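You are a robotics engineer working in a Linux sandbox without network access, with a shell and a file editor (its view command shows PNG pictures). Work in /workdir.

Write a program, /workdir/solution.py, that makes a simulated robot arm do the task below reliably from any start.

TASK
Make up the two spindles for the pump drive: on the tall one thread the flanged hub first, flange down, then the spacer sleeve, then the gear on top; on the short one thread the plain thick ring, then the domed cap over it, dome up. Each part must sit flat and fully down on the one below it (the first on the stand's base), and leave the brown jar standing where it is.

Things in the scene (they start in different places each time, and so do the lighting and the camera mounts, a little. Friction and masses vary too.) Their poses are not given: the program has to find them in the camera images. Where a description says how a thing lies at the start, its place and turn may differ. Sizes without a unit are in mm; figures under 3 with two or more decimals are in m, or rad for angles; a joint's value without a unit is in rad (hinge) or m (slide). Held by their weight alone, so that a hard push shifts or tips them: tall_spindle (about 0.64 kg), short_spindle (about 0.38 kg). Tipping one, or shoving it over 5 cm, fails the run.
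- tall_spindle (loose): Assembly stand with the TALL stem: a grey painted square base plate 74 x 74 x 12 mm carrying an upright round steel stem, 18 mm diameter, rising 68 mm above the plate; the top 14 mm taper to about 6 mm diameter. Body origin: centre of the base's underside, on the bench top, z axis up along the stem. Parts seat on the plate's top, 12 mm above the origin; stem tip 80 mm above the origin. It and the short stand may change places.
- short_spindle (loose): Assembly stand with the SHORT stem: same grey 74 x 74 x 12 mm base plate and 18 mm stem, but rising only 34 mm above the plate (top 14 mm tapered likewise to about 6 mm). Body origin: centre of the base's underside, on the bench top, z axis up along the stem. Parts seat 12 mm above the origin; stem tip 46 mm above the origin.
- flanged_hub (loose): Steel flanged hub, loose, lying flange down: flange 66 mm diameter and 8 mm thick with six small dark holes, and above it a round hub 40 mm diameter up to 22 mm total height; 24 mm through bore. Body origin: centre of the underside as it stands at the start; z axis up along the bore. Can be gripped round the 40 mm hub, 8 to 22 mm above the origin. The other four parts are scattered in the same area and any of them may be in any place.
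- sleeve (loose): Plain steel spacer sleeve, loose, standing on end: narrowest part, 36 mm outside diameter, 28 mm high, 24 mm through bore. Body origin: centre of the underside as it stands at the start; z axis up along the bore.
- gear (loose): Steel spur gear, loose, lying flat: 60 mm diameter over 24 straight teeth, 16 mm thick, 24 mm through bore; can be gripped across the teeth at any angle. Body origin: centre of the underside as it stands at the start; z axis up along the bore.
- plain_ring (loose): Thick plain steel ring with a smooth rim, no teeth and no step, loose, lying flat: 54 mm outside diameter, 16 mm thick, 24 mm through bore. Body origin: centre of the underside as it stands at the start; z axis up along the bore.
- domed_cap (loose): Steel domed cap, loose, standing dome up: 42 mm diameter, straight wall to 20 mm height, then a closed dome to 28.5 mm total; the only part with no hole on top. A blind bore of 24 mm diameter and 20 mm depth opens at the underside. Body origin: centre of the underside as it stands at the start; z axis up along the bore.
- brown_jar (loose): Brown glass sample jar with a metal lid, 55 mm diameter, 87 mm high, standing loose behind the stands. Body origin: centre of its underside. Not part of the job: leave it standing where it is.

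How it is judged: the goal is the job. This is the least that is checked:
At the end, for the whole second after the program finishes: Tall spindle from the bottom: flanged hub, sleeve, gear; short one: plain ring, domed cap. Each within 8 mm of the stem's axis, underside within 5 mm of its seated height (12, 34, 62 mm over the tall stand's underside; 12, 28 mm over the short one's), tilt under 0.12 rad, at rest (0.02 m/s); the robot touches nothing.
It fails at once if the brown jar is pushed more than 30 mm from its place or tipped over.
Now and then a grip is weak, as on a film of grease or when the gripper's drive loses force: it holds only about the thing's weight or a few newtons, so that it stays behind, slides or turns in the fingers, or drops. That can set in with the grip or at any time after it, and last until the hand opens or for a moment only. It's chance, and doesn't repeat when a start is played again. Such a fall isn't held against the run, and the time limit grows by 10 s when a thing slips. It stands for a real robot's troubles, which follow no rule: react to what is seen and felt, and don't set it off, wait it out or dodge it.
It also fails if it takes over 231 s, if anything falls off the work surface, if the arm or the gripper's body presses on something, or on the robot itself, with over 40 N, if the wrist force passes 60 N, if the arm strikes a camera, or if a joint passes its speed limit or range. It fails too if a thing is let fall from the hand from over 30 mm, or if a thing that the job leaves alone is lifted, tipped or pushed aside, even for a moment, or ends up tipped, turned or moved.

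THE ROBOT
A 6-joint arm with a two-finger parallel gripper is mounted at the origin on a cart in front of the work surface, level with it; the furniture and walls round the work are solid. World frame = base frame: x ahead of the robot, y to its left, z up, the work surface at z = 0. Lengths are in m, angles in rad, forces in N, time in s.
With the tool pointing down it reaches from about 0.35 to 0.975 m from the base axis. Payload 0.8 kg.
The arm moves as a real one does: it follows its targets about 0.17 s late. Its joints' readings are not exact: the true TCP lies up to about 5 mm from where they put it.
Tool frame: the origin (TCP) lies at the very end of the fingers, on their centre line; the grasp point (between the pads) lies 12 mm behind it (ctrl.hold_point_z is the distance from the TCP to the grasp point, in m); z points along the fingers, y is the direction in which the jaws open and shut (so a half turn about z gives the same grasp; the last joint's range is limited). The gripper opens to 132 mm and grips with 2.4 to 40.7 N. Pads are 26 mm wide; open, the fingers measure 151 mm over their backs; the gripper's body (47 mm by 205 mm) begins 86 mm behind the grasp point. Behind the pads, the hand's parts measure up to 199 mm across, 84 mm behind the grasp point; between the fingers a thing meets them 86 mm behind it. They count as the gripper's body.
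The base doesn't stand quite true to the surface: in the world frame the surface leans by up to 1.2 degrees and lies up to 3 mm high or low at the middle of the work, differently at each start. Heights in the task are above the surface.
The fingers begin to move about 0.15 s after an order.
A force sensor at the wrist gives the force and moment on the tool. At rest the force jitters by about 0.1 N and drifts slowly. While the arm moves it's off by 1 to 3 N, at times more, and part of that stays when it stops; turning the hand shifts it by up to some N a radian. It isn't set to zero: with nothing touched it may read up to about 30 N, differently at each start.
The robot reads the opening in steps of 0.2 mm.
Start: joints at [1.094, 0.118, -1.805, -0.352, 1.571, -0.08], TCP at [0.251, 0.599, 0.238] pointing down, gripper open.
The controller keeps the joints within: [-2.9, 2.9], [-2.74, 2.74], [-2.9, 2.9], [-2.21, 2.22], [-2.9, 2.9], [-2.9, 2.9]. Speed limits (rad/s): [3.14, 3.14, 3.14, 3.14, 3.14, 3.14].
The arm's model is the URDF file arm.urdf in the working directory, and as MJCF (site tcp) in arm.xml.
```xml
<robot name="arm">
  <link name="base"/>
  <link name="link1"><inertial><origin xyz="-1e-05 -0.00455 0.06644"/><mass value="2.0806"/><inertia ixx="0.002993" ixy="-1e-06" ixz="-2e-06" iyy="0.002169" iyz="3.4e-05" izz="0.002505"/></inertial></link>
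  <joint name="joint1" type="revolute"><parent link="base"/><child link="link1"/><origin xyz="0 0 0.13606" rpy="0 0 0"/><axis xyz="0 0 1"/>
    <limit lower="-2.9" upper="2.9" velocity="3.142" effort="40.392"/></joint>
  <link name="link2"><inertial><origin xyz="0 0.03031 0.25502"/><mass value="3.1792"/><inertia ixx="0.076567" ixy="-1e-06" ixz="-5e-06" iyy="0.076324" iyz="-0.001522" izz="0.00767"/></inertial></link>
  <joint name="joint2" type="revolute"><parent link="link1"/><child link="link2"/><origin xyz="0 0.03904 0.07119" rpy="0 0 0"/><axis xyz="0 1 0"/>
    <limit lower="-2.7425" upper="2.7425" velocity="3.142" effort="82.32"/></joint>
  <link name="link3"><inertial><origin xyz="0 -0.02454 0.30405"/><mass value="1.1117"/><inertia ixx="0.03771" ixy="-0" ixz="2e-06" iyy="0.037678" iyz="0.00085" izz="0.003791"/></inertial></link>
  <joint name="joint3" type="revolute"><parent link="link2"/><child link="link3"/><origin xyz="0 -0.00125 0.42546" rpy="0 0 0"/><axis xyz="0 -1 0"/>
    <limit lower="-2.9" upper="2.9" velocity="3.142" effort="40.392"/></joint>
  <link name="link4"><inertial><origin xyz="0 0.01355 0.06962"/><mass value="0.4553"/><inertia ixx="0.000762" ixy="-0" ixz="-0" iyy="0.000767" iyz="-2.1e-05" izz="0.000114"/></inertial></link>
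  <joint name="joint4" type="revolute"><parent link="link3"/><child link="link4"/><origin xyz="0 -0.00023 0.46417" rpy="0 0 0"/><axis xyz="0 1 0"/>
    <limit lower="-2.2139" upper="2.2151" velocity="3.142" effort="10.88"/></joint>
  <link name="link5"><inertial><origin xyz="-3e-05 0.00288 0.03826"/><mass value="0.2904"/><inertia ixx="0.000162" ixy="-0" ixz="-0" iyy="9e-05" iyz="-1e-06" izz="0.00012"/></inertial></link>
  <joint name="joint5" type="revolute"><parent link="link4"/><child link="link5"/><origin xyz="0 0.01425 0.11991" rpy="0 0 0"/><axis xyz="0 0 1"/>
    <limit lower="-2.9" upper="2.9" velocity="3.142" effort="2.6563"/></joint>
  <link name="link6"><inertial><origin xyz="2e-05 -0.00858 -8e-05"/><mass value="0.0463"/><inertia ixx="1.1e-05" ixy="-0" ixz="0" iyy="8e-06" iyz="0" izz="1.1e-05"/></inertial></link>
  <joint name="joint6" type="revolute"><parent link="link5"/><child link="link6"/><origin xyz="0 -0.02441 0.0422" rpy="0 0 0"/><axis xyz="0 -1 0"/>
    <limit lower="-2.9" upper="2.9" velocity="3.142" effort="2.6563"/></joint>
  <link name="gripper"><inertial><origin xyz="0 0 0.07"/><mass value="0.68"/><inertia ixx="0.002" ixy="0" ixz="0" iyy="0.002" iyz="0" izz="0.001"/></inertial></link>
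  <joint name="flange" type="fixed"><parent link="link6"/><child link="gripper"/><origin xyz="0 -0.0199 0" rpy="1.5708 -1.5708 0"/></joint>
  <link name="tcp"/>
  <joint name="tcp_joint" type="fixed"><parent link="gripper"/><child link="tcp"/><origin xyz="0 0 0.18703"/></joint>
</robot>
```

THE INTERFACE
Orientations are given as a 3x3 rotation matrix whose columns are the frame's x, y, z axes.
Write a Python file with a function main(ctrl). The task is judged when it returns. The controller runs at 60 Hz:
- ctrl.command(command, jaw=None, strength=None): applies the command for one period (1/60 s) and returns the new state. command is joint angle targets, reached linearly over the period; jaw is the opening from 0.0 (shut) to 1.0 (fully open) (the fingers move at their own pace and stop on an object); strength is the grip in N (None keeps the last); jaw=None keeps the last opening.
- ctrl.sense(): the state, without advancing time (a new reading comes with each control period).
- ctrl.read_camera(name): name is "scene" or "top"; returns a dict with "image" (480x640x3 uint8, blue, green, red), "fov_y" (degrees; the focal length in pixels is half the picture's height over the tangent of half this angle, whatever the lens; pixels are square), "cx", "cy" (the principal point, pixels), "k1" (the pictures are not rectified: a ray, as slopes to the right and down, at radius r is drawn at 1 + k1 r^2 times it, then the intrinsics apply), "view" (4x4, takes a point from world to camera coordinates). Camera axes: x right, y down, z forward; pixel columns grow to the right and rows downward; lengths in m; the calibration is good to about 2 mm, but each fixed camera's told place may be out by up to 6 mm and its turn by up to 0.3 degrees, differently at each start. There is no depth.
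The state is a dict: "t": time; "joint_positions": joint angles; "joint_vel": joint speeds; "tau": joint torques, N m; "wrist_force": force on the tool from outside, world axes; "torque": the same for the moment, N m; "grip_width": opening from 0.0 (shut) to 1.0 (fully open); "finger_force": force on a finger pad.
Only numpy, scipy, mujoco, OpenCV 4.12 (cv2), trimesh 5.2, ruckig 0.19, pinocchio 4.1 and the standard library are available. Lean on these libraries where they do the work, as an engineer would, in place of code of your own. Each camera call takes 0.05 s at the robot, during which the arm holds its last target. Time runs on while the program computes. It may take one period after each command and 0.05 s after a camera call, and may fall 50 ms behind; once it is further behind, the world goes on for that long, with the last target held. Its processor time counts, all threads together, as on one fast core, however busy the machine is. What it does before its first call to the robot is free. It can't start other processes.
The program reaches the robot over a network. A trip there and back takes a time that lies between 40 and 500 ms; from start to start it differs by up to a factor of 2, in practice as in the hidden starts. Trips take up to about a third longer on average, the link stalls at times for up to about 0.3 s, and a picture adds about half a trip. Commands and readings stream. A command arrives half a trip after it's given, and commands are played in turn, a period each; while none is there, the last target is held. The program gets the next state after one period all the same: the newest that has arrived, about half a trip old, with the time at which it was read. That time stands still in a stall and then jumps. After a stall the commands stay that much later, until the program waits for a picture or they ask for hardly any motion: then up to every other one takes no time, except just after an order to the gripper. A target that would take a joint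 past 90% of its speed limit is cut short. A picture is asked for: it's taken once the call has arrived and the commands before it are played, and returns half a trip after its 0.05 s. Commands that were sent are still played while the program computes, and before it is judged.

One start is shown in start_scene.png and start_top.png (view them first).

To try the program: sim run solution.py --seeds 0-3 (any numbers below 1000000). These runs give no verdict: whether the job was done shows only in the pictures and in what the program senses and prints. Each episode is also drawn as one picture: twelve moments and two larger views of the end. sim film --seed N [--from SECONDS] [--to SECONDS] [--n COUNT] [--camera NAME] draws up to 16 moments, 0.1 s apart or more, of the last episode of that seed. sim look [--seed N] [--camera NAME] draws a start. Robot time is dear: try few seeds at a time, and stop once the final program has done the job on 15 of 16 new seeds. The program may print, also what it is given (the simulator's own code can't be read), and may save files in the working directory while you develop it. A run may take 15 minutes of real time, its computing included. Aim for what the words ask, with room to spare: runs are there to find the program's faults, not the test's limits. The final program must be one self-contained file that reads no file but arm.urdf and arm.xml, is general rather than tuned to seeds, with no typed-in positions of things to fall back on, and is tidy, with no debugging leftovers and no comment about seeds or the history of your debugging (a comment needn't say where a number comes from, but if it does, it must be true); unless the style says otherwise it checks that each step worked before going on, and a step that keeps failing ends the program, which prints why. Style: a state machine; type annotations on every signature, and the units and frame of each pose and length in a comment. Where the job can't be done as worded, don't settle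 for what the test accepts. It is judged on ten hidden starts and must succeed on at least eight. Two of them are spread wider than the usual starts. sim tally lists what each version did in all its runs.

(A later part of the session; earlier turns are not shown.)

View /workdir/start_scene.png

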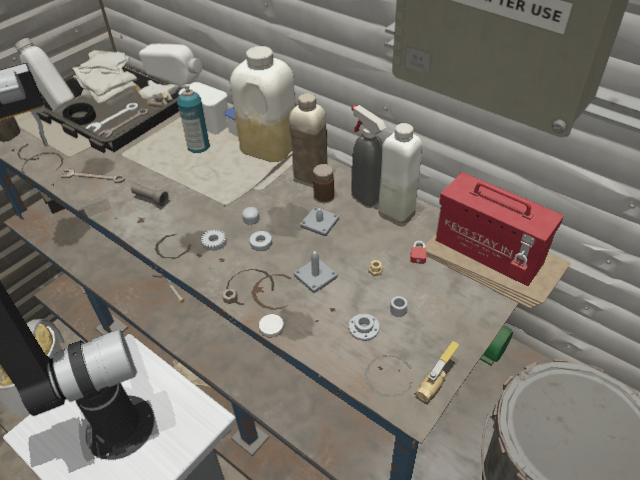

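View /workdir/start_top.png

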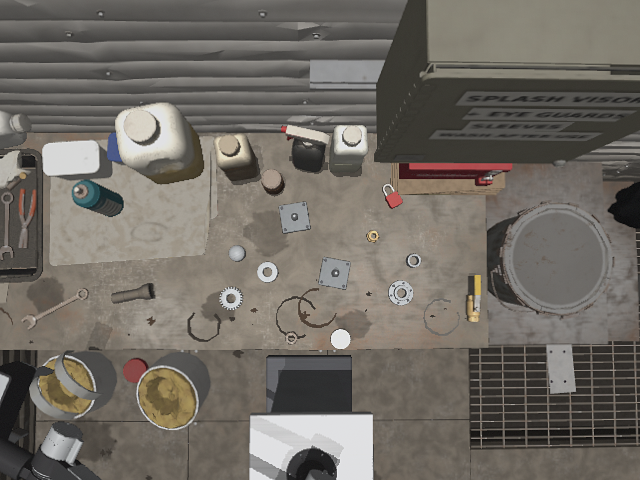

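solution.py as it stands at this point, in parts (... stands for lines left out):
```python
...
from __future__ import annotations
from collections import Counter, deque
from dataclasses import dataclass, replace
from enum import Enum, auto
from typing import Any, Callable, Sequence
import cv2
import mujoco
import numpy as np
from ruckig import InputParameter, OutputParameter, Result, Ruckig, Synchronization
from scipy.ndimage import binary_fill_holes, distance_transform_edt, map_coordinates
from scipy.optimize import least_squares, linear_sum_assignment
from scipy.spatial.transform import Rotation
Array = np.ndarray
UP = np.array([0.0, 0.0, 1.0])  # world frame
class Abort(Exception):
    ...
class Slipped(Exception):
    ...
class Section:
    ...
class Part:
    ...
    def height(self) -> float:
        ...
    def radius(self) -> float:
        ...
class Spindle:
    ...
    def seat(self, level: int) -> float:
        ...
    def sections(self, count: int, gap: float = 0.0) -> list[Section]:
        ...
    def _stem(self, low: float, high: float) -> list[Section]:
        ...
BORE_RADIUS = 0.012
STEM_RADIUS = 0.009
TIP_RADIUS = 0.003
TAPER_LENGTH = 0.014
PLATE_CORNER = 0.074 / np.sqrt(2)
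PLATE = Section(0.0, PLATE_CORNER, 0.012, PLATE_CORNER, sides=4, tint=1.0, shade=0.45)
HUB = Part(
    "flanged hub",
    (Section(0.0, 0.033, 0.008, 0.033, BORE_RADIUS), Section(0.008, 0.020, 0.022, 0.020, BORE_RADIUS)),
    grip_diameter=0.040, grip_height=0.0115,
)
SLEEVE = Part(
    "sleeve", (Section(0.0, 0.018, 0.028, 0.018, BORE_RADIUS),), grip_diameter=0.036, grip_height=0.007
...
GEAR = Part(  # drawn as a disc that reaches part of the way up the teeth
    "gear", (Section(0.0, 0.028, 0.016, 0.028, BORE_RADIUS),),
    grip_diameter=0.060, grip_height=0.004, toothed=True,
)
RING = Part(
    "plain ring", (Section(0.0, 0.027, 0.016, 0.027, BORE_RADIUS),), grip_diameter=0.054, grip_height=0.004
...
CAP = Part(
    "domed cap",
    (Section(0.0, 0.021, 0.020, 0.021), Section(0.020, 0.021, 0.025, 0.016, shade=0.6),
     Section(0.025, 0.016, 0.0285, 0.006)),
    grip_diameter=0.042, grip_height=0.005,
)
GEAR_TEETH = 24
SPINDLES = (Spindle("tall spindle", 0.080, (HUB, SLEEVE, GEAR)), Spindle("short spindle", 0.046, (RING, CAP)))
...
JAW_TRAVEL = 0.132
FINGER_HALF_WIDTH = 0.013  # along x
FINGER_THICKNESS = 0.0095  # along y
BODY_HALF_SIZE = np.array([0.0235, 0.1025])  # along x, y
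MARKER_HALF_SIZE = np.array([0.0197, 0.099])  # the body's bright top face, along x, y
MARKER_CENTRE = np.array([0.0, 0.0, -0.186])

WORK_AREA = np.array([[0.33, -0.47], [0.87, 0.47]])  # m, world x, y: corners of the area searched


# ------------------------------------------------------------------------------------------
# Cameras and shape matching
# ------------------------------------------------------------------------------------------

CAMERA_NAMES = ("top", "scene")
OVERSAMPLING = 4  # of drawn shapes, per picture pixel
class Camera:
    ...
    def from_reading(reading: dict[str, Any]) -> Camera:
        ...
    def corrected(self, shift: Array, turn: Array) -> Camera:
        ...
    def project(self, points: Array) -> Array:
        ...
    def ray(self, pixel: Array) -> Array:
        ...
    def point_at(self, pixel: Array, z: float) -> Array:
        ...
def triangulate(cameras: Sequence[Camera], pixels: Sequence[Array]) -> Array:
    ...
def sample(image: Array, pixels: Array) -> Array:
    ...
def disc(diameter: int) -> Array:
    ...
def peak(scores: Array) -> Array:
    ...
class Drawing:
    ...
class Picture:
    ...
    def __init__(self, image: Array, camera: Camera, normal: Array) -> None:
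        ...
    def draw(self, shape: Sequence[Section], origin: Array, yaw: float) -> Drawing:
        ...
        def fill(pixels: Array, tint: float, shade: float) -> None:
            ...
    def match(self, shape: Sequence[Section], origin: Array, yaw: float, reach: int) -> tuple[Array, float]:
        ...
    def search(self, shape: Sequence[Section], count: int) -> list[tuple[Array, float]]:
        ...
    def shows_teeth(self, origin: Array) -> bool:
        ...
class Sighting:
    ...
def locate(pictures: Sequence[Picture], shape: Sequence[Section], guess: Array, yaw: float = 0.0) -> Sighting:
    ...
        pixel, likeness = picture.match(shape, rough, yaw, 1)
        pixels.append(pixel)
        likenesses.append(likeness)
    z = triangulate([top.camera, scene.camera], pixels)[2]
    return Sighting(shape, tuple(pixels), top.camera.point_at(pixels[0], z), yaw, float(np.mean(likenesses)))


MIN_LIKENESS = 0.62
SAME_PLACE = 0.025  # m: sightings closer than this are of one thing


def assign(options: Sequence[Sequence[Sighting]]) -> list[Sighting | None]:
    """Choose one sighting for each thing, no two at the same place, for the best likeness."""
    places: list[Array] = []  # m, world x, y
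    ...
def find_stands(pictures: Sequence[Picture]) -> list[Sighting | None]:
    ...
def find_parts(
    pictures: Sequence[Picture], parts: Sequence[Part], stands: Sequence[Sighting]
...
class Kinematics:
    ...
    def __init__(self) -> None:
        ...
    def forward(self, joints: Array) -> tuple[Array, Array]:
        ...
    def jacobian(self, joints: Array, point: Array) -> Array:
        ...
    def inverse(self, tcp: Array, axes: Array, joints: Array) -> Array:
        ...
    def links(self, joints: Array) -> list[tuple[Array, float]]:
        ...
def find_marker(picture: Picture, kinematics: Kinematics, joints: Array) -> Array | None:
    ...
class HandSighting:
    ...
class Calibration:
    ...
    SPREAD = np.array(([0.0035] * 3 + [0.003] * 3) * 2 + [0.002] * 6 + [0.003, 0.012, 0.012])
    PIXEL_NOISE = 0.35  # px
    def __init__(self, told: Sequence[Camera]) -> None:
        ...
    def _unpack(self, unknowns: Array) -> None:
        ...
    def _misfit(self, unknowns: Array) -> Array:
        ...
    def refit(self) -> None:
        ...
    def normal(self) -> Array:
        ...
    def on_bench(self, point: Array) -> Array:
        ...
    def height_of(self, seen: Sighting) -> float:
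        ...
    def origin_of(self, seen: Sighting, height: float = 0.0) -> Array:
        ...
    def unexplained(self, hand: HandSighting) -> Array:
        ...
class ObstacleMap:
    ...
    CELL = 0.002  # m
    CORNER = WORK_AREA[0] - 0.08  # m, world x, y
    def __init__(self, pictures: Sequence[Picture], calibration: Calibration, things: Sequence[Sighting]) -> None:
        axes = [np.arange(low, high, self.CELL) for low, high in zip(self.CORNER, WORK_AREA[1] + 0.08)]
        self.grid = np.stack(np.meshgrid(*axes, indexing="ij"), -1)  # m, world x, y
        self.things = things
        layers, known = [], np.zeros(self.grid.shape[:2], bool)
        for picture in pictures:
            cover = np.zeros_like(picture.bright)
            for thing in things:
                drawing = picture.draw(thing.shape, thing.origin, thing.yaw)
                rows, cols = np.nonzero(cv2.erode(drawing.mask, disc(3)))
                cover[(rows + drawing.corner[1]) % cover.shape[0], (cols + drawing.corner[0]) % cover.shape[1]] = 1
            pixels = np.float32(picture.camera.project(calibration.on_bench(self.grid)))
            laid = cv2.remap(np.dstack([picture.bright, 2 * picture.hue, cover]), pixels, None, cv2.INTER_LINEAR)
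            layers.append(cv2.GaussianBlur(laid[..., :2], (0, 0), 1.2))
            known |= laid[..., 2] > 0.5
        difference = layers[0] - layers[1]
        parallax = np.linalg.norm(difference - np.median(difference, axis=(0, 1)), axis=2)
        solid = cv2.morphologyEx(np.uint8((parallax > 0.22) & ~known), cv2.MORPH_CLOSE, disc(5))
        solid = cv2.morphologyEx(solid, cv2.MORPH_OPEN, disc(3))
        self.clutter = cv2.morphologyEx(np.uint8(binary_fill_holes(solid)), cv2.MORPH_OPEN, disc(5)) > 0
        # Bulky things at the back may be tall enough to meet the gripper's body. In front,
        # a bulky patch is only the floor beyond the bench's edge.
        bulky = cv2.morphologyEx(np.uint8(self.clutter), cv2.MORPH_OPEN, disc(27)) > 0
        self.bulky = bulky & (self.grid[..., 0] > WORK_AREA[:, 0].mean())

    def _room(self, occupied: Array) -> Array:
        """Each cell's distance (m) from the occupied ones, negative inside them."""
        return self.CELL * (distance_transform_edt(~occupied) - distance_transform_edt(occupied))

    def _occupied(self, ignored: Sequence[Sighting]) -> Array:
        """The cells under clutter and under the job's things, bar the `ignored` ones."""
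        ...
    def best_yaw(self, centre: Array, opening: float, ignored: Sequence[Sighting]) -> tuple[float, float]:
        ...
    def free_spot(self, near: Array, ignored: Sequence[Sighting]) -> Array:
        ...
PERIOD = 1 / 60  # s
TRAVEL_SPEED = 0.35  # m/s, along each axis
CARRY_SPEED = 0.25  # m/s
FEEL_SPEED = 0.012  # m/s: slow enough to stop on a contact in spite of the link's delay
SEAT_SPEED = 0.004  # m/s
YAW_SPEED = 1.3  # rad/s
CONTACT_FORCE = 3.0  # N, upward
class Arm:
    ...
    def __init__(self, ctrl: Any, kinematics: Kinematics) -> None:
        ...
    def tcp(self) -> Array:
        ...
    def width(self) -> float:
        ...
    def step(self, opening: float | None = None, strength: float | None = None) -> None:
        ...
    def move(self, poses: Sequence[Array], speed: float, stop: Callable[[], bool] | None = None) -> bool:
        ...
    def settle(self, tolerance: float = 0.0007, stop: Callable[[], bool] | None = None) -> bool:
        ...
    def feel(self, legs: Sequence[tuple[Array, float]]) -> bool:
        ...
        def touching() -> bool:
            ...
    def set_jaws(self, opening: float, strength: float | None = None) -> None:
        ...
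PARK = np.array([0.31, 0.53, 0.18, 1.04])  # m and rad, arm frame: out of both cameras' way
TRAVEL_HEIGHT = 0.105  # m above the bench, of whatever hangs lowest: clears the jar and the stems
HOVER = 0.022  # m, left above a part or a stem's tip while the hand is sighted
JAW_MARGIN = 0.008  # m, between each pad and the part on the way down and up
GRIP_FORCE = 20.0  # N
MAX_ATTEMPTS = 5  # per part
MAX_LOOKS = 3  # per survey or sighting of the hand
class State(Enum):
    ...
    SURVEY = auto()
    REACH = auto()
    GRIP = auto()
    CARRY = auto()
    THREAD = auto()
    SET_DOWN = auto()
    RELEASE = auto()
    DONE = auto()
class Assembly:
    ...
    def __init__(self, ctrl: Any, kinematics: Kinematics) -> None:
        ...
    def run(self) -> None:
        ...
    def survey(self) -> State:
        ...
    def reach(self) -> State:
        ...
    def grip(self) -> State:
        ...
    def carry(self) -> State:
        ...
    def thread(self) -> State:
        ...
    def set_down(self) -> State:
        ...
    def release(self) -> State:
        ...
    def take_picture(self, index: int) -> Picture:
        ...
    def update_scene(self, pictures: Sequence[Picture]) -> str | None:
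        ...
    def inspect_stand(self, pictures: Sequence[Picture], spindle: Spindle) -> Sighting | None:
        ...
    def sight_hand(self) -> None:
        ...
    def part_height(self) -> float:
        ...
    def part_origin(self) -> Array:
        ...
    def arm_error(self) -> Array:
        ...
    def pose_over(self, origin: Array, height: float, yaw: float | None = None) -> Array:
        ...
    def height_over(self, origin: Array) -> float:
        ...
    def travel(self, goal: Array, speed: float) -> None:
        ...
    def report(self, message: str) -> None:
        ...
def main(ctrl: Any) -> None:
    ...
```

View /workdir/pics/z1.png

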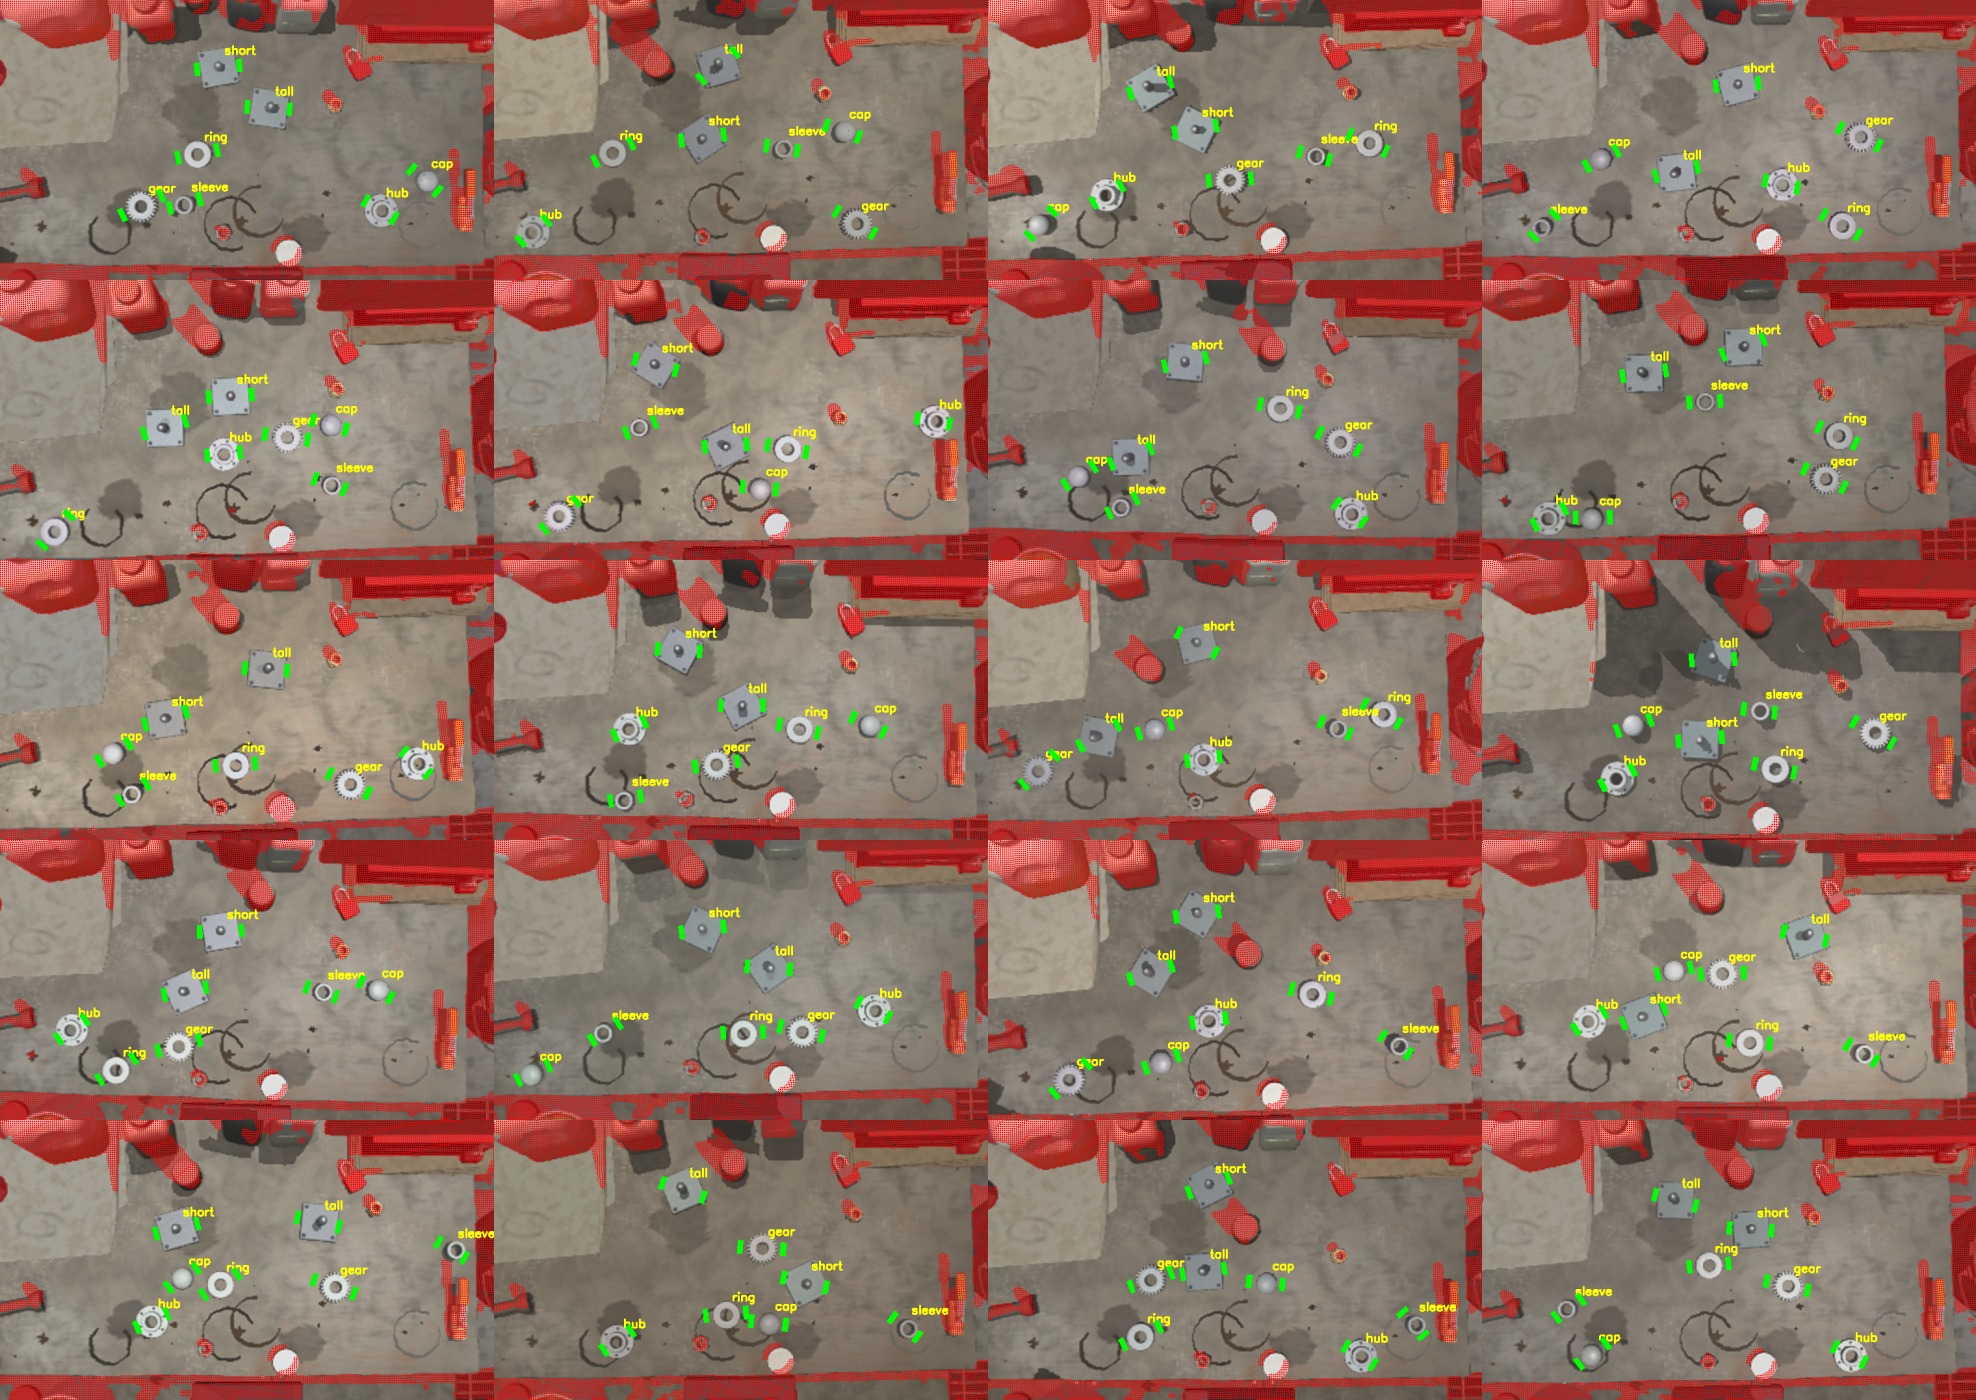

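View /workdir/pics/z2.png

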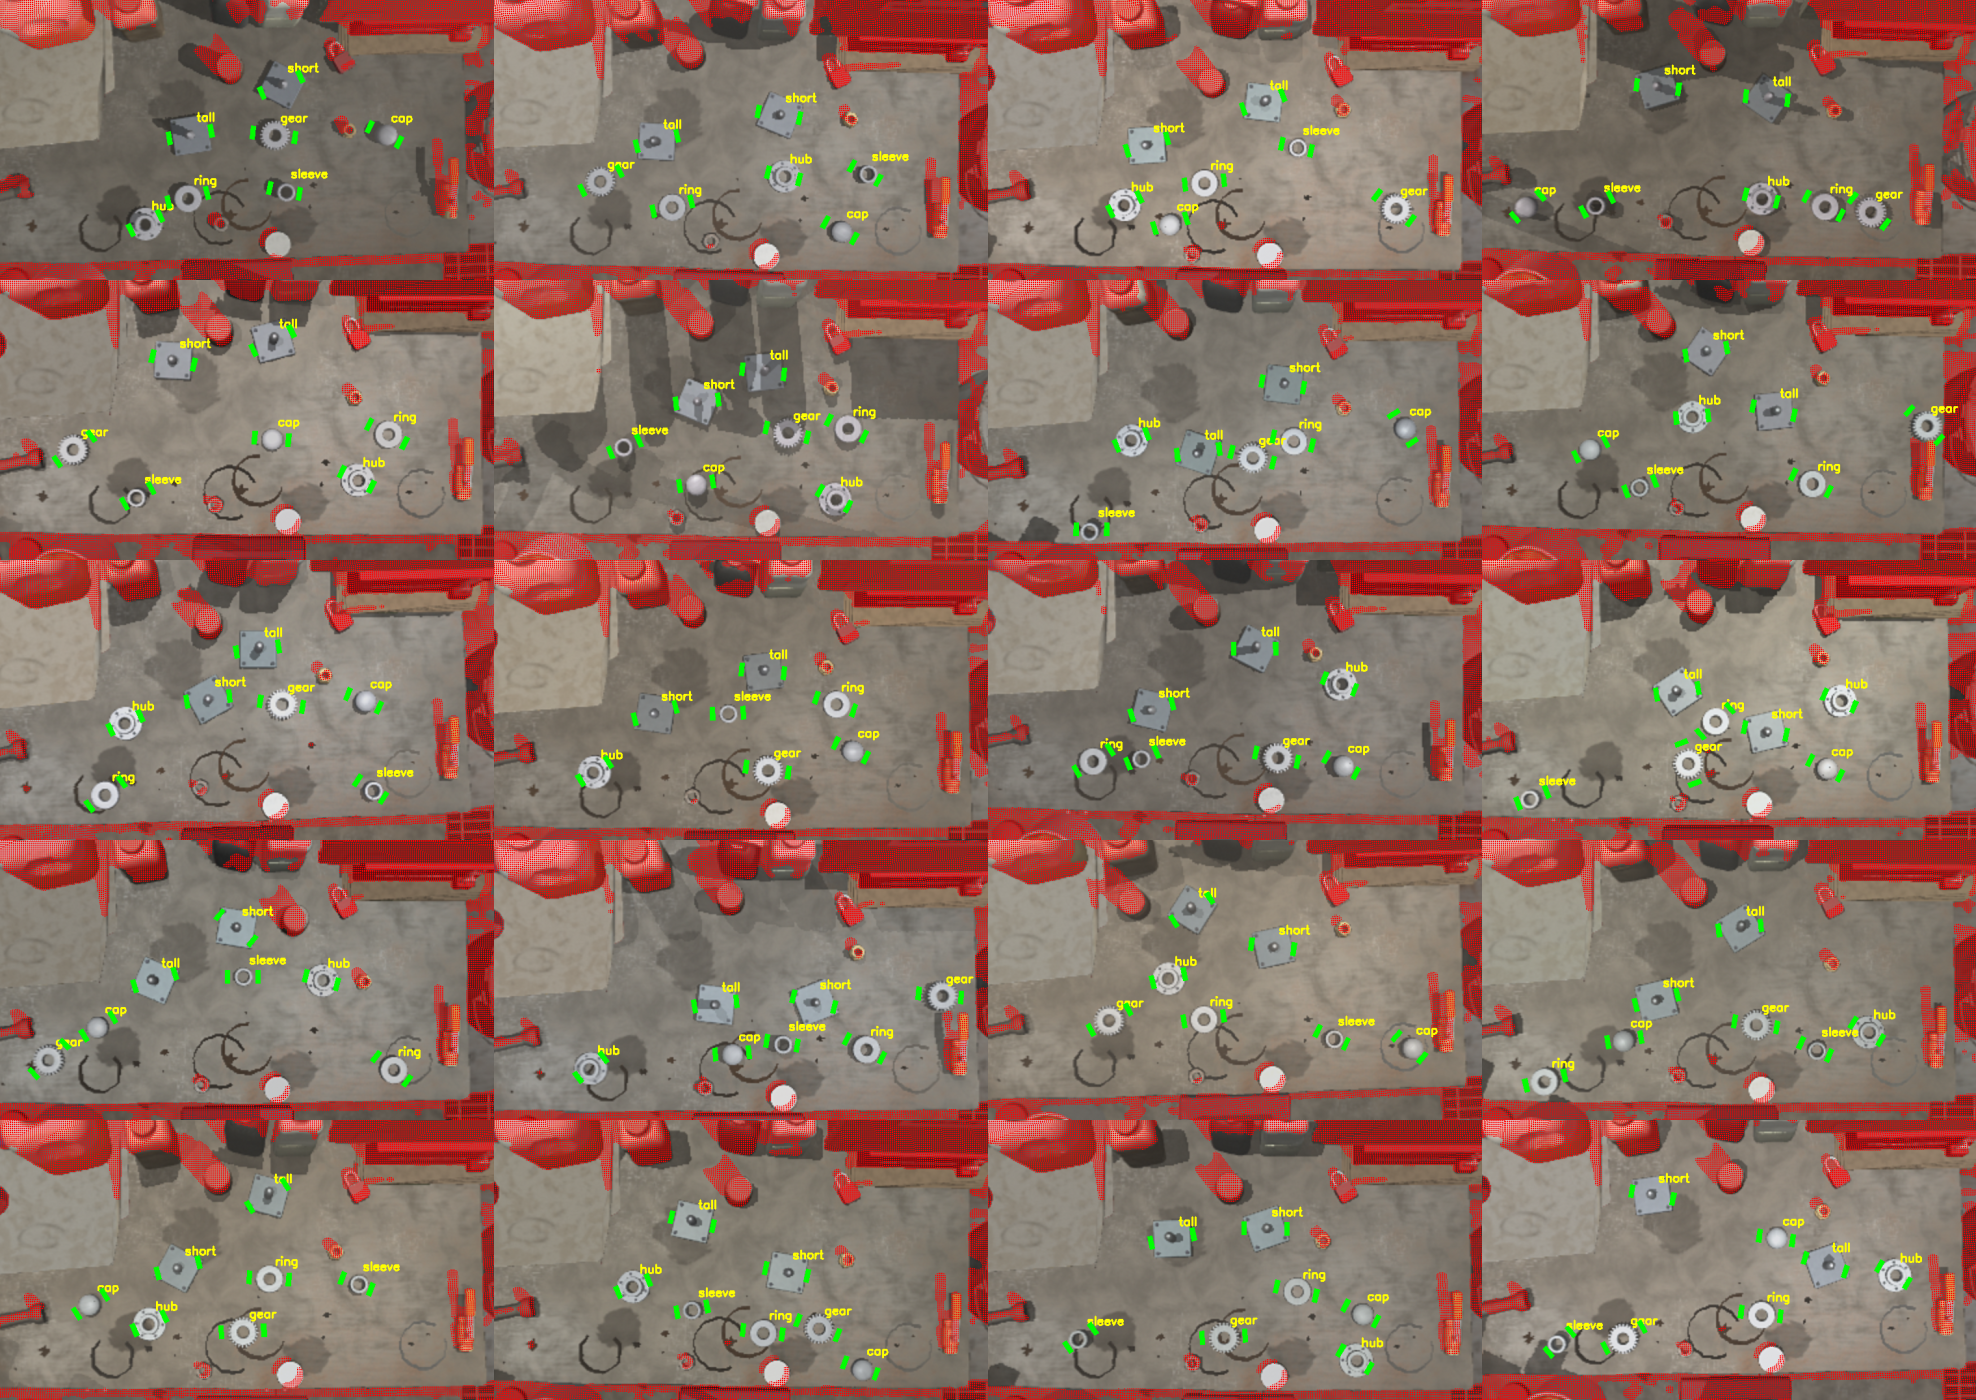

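```bash
cd /workdir; python - <<'E'
s=open('solution.py').read()
s=s.replace("np.array([[0.33, -0.47], [0.87, 0.47]])","np.array([[0.33, -0.52], [0.87, 0.52]])")
old=s[s.index("        solid = cv2.morphologyEx(np.uint8((parallax"):s.index("    def _room(")]
new='''        glare = layers[0][..., 0] - np.median(layers[0][..., 0]) > 0.45  # a plain pale top shows no parallax
        solid = cv2.morphologyEx(np.uint8(((parallax > 0.22) | glare) & ~known), cv2.MORPH_CLOSE, disc(5))
        solid = cv2.morphologyEx(solid, cv2.MORPH_OPEN, disc(3))
        solid = cv2.morphologyEx(np.uint8(binary_fill_holes(solid)), cv2.MORPH_OPEN, disc(5))
        # Bulky things at the back may be tall enough to meet the gripper's body. In front,
        # a bulky patch is only the floor beyond the bench's edge.
        bulky = cv2.morphologyEx(solid, cv2.MORPH_OPEN, disc(31))
        in_front = self.grid[..., 0] < WORK_AREA[:, 0].mean()
        self.bulky = (bulky > 0) & ~in_front
        self.clutter = (solid > 0) & ~((cv2.dilate(bulky, disc(5)) > 0) & in_front)

'''
s=s.replace(old,new)
s=s.replace("MIN_LIKENESS = 0.62","MIN_LIKENESS = 0.55")
open('solution.py','w').write(s)
E
python dev/t5.py | awk '{print}' | sed -n '21p;28p;34p'
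cat > dev/run.py <<'E'
import sys,pickle; sys.path.insert(0,'/workdir')
import numpy as np, solution as S
class Log:
    def __init__(s,c): s.c=c; s.log=[]; s.pics=[]; s.ev=[]; s.hold_point_z=c.hold_point_z
    def sense(s): return s.c.sense()
    def command(s,q,jaw=None,strength=None):
        r=s.c.command(q,jaw=jaw,strength=strength); s.log.append((np.array(q),dict(r))); return r
    def read_camera(s,n):
        r=s.c.read_camera(n); s.pics.append((n,r,dict(s.c.sense()),s.ev[-1][1] if s.ev else '')); return r
def main(ctrl):
    L=Log(ctrl); A=S.Assembly
    for n in [x.name.lower() for x in S.State if x.name!='DONE']:
        if hasattr(getattr(A,n),'orig'): setattr(A,n,getattr(A,n).orig)
        def wrap(f,n=n):
            def g(self):
                L.ev.append((self.arm.state['t'],n,self.part.name)); r=f(self)
                if n in('reach','carry'): L.ev.append((self.arm.state['t'],'hand',np.round(self.hand_error*1e3,1).tolist(),len(self.calibration.hands)))
                if n=='survey': L.ev.append((self.arm.state['t'],'stands',[np.round(np.r_[self.calibration.origin_of(v)[:2]*1e3,np.degrees(v.yaw),v.likeness],2).tolist() for v in self.stands.values()]))
                return r
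            g.orig=f; return g
        setattr(A,n,wrap(getattr(A,n)))
    try: S.main(L)
    finally:
        k=int(abs(L.pics[0][1]['view'][0,3])*1e6); print("log",k)
        pickle.dump((L.log,L.pics,L.ev),open(f"data/run_{k}.pkl","wb"))
E
time sim run dev/run.py --seeds 0
```

```text
20 | 0.83 -0.2  31| 0.79 -0.4  64| 0.83 -0.3  42| 0.87 -0.1  18| 0.85  0.7  25| 0.76  0.8  82| 0.76 -0.1  37 swap 0.028 2.10s
27 | 0.92 -0.1  64| 0.86 -0.9  37| 0.79 -0.1  15| 0.91  0.0  71| 0.93  0.8  81| 0.78  0.3  73| 0.84  0.1  32 swap 0.058 2.00s
33 | 0.88  0.0  62| 0.87 -0.5  27| 0.77  0.2  18| 0.91  0.1  43| 0.90  1.5  37| 0.85 -0.7  67| 0.83 -0.7  62 swap 0.030 1.78s
seed 0: ran (128.87 s, 3.27 s of it while the program computed)
  peaks (forces smoothed over 0.04 s; joint_speed as a share of its limit): {'wrist_N': 6.36, 'joint_speed': 0.44}
  printed:
      24.5 s  flanged hub: touched +0.0 mm from its seated height
      29.2 s  flanged hub: seen seated
      50.0 s  sleeve: touched +0.1 mm from its seated height
      54.5 s  sleeve: seen seated
      72.5 s  gear: touched +0.3 mm from its seated height
      76.9 s  gear: seen seated
      96.3 s  plain ring: touched +0.3 mm from its seated height
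     100.7 s  plain ring: seen seated
     122.8 s  domed cap: touched +0.4 mm from its seated height
     127.0 s  domed cap: seen seated
    Both spindles are made up.
    log 18183
seed 0 drawn, picture: /workdir/pics/film_45_0.png
1 run

real	4m31.022s
user	0m0.052s
sys	0m0.001s
```

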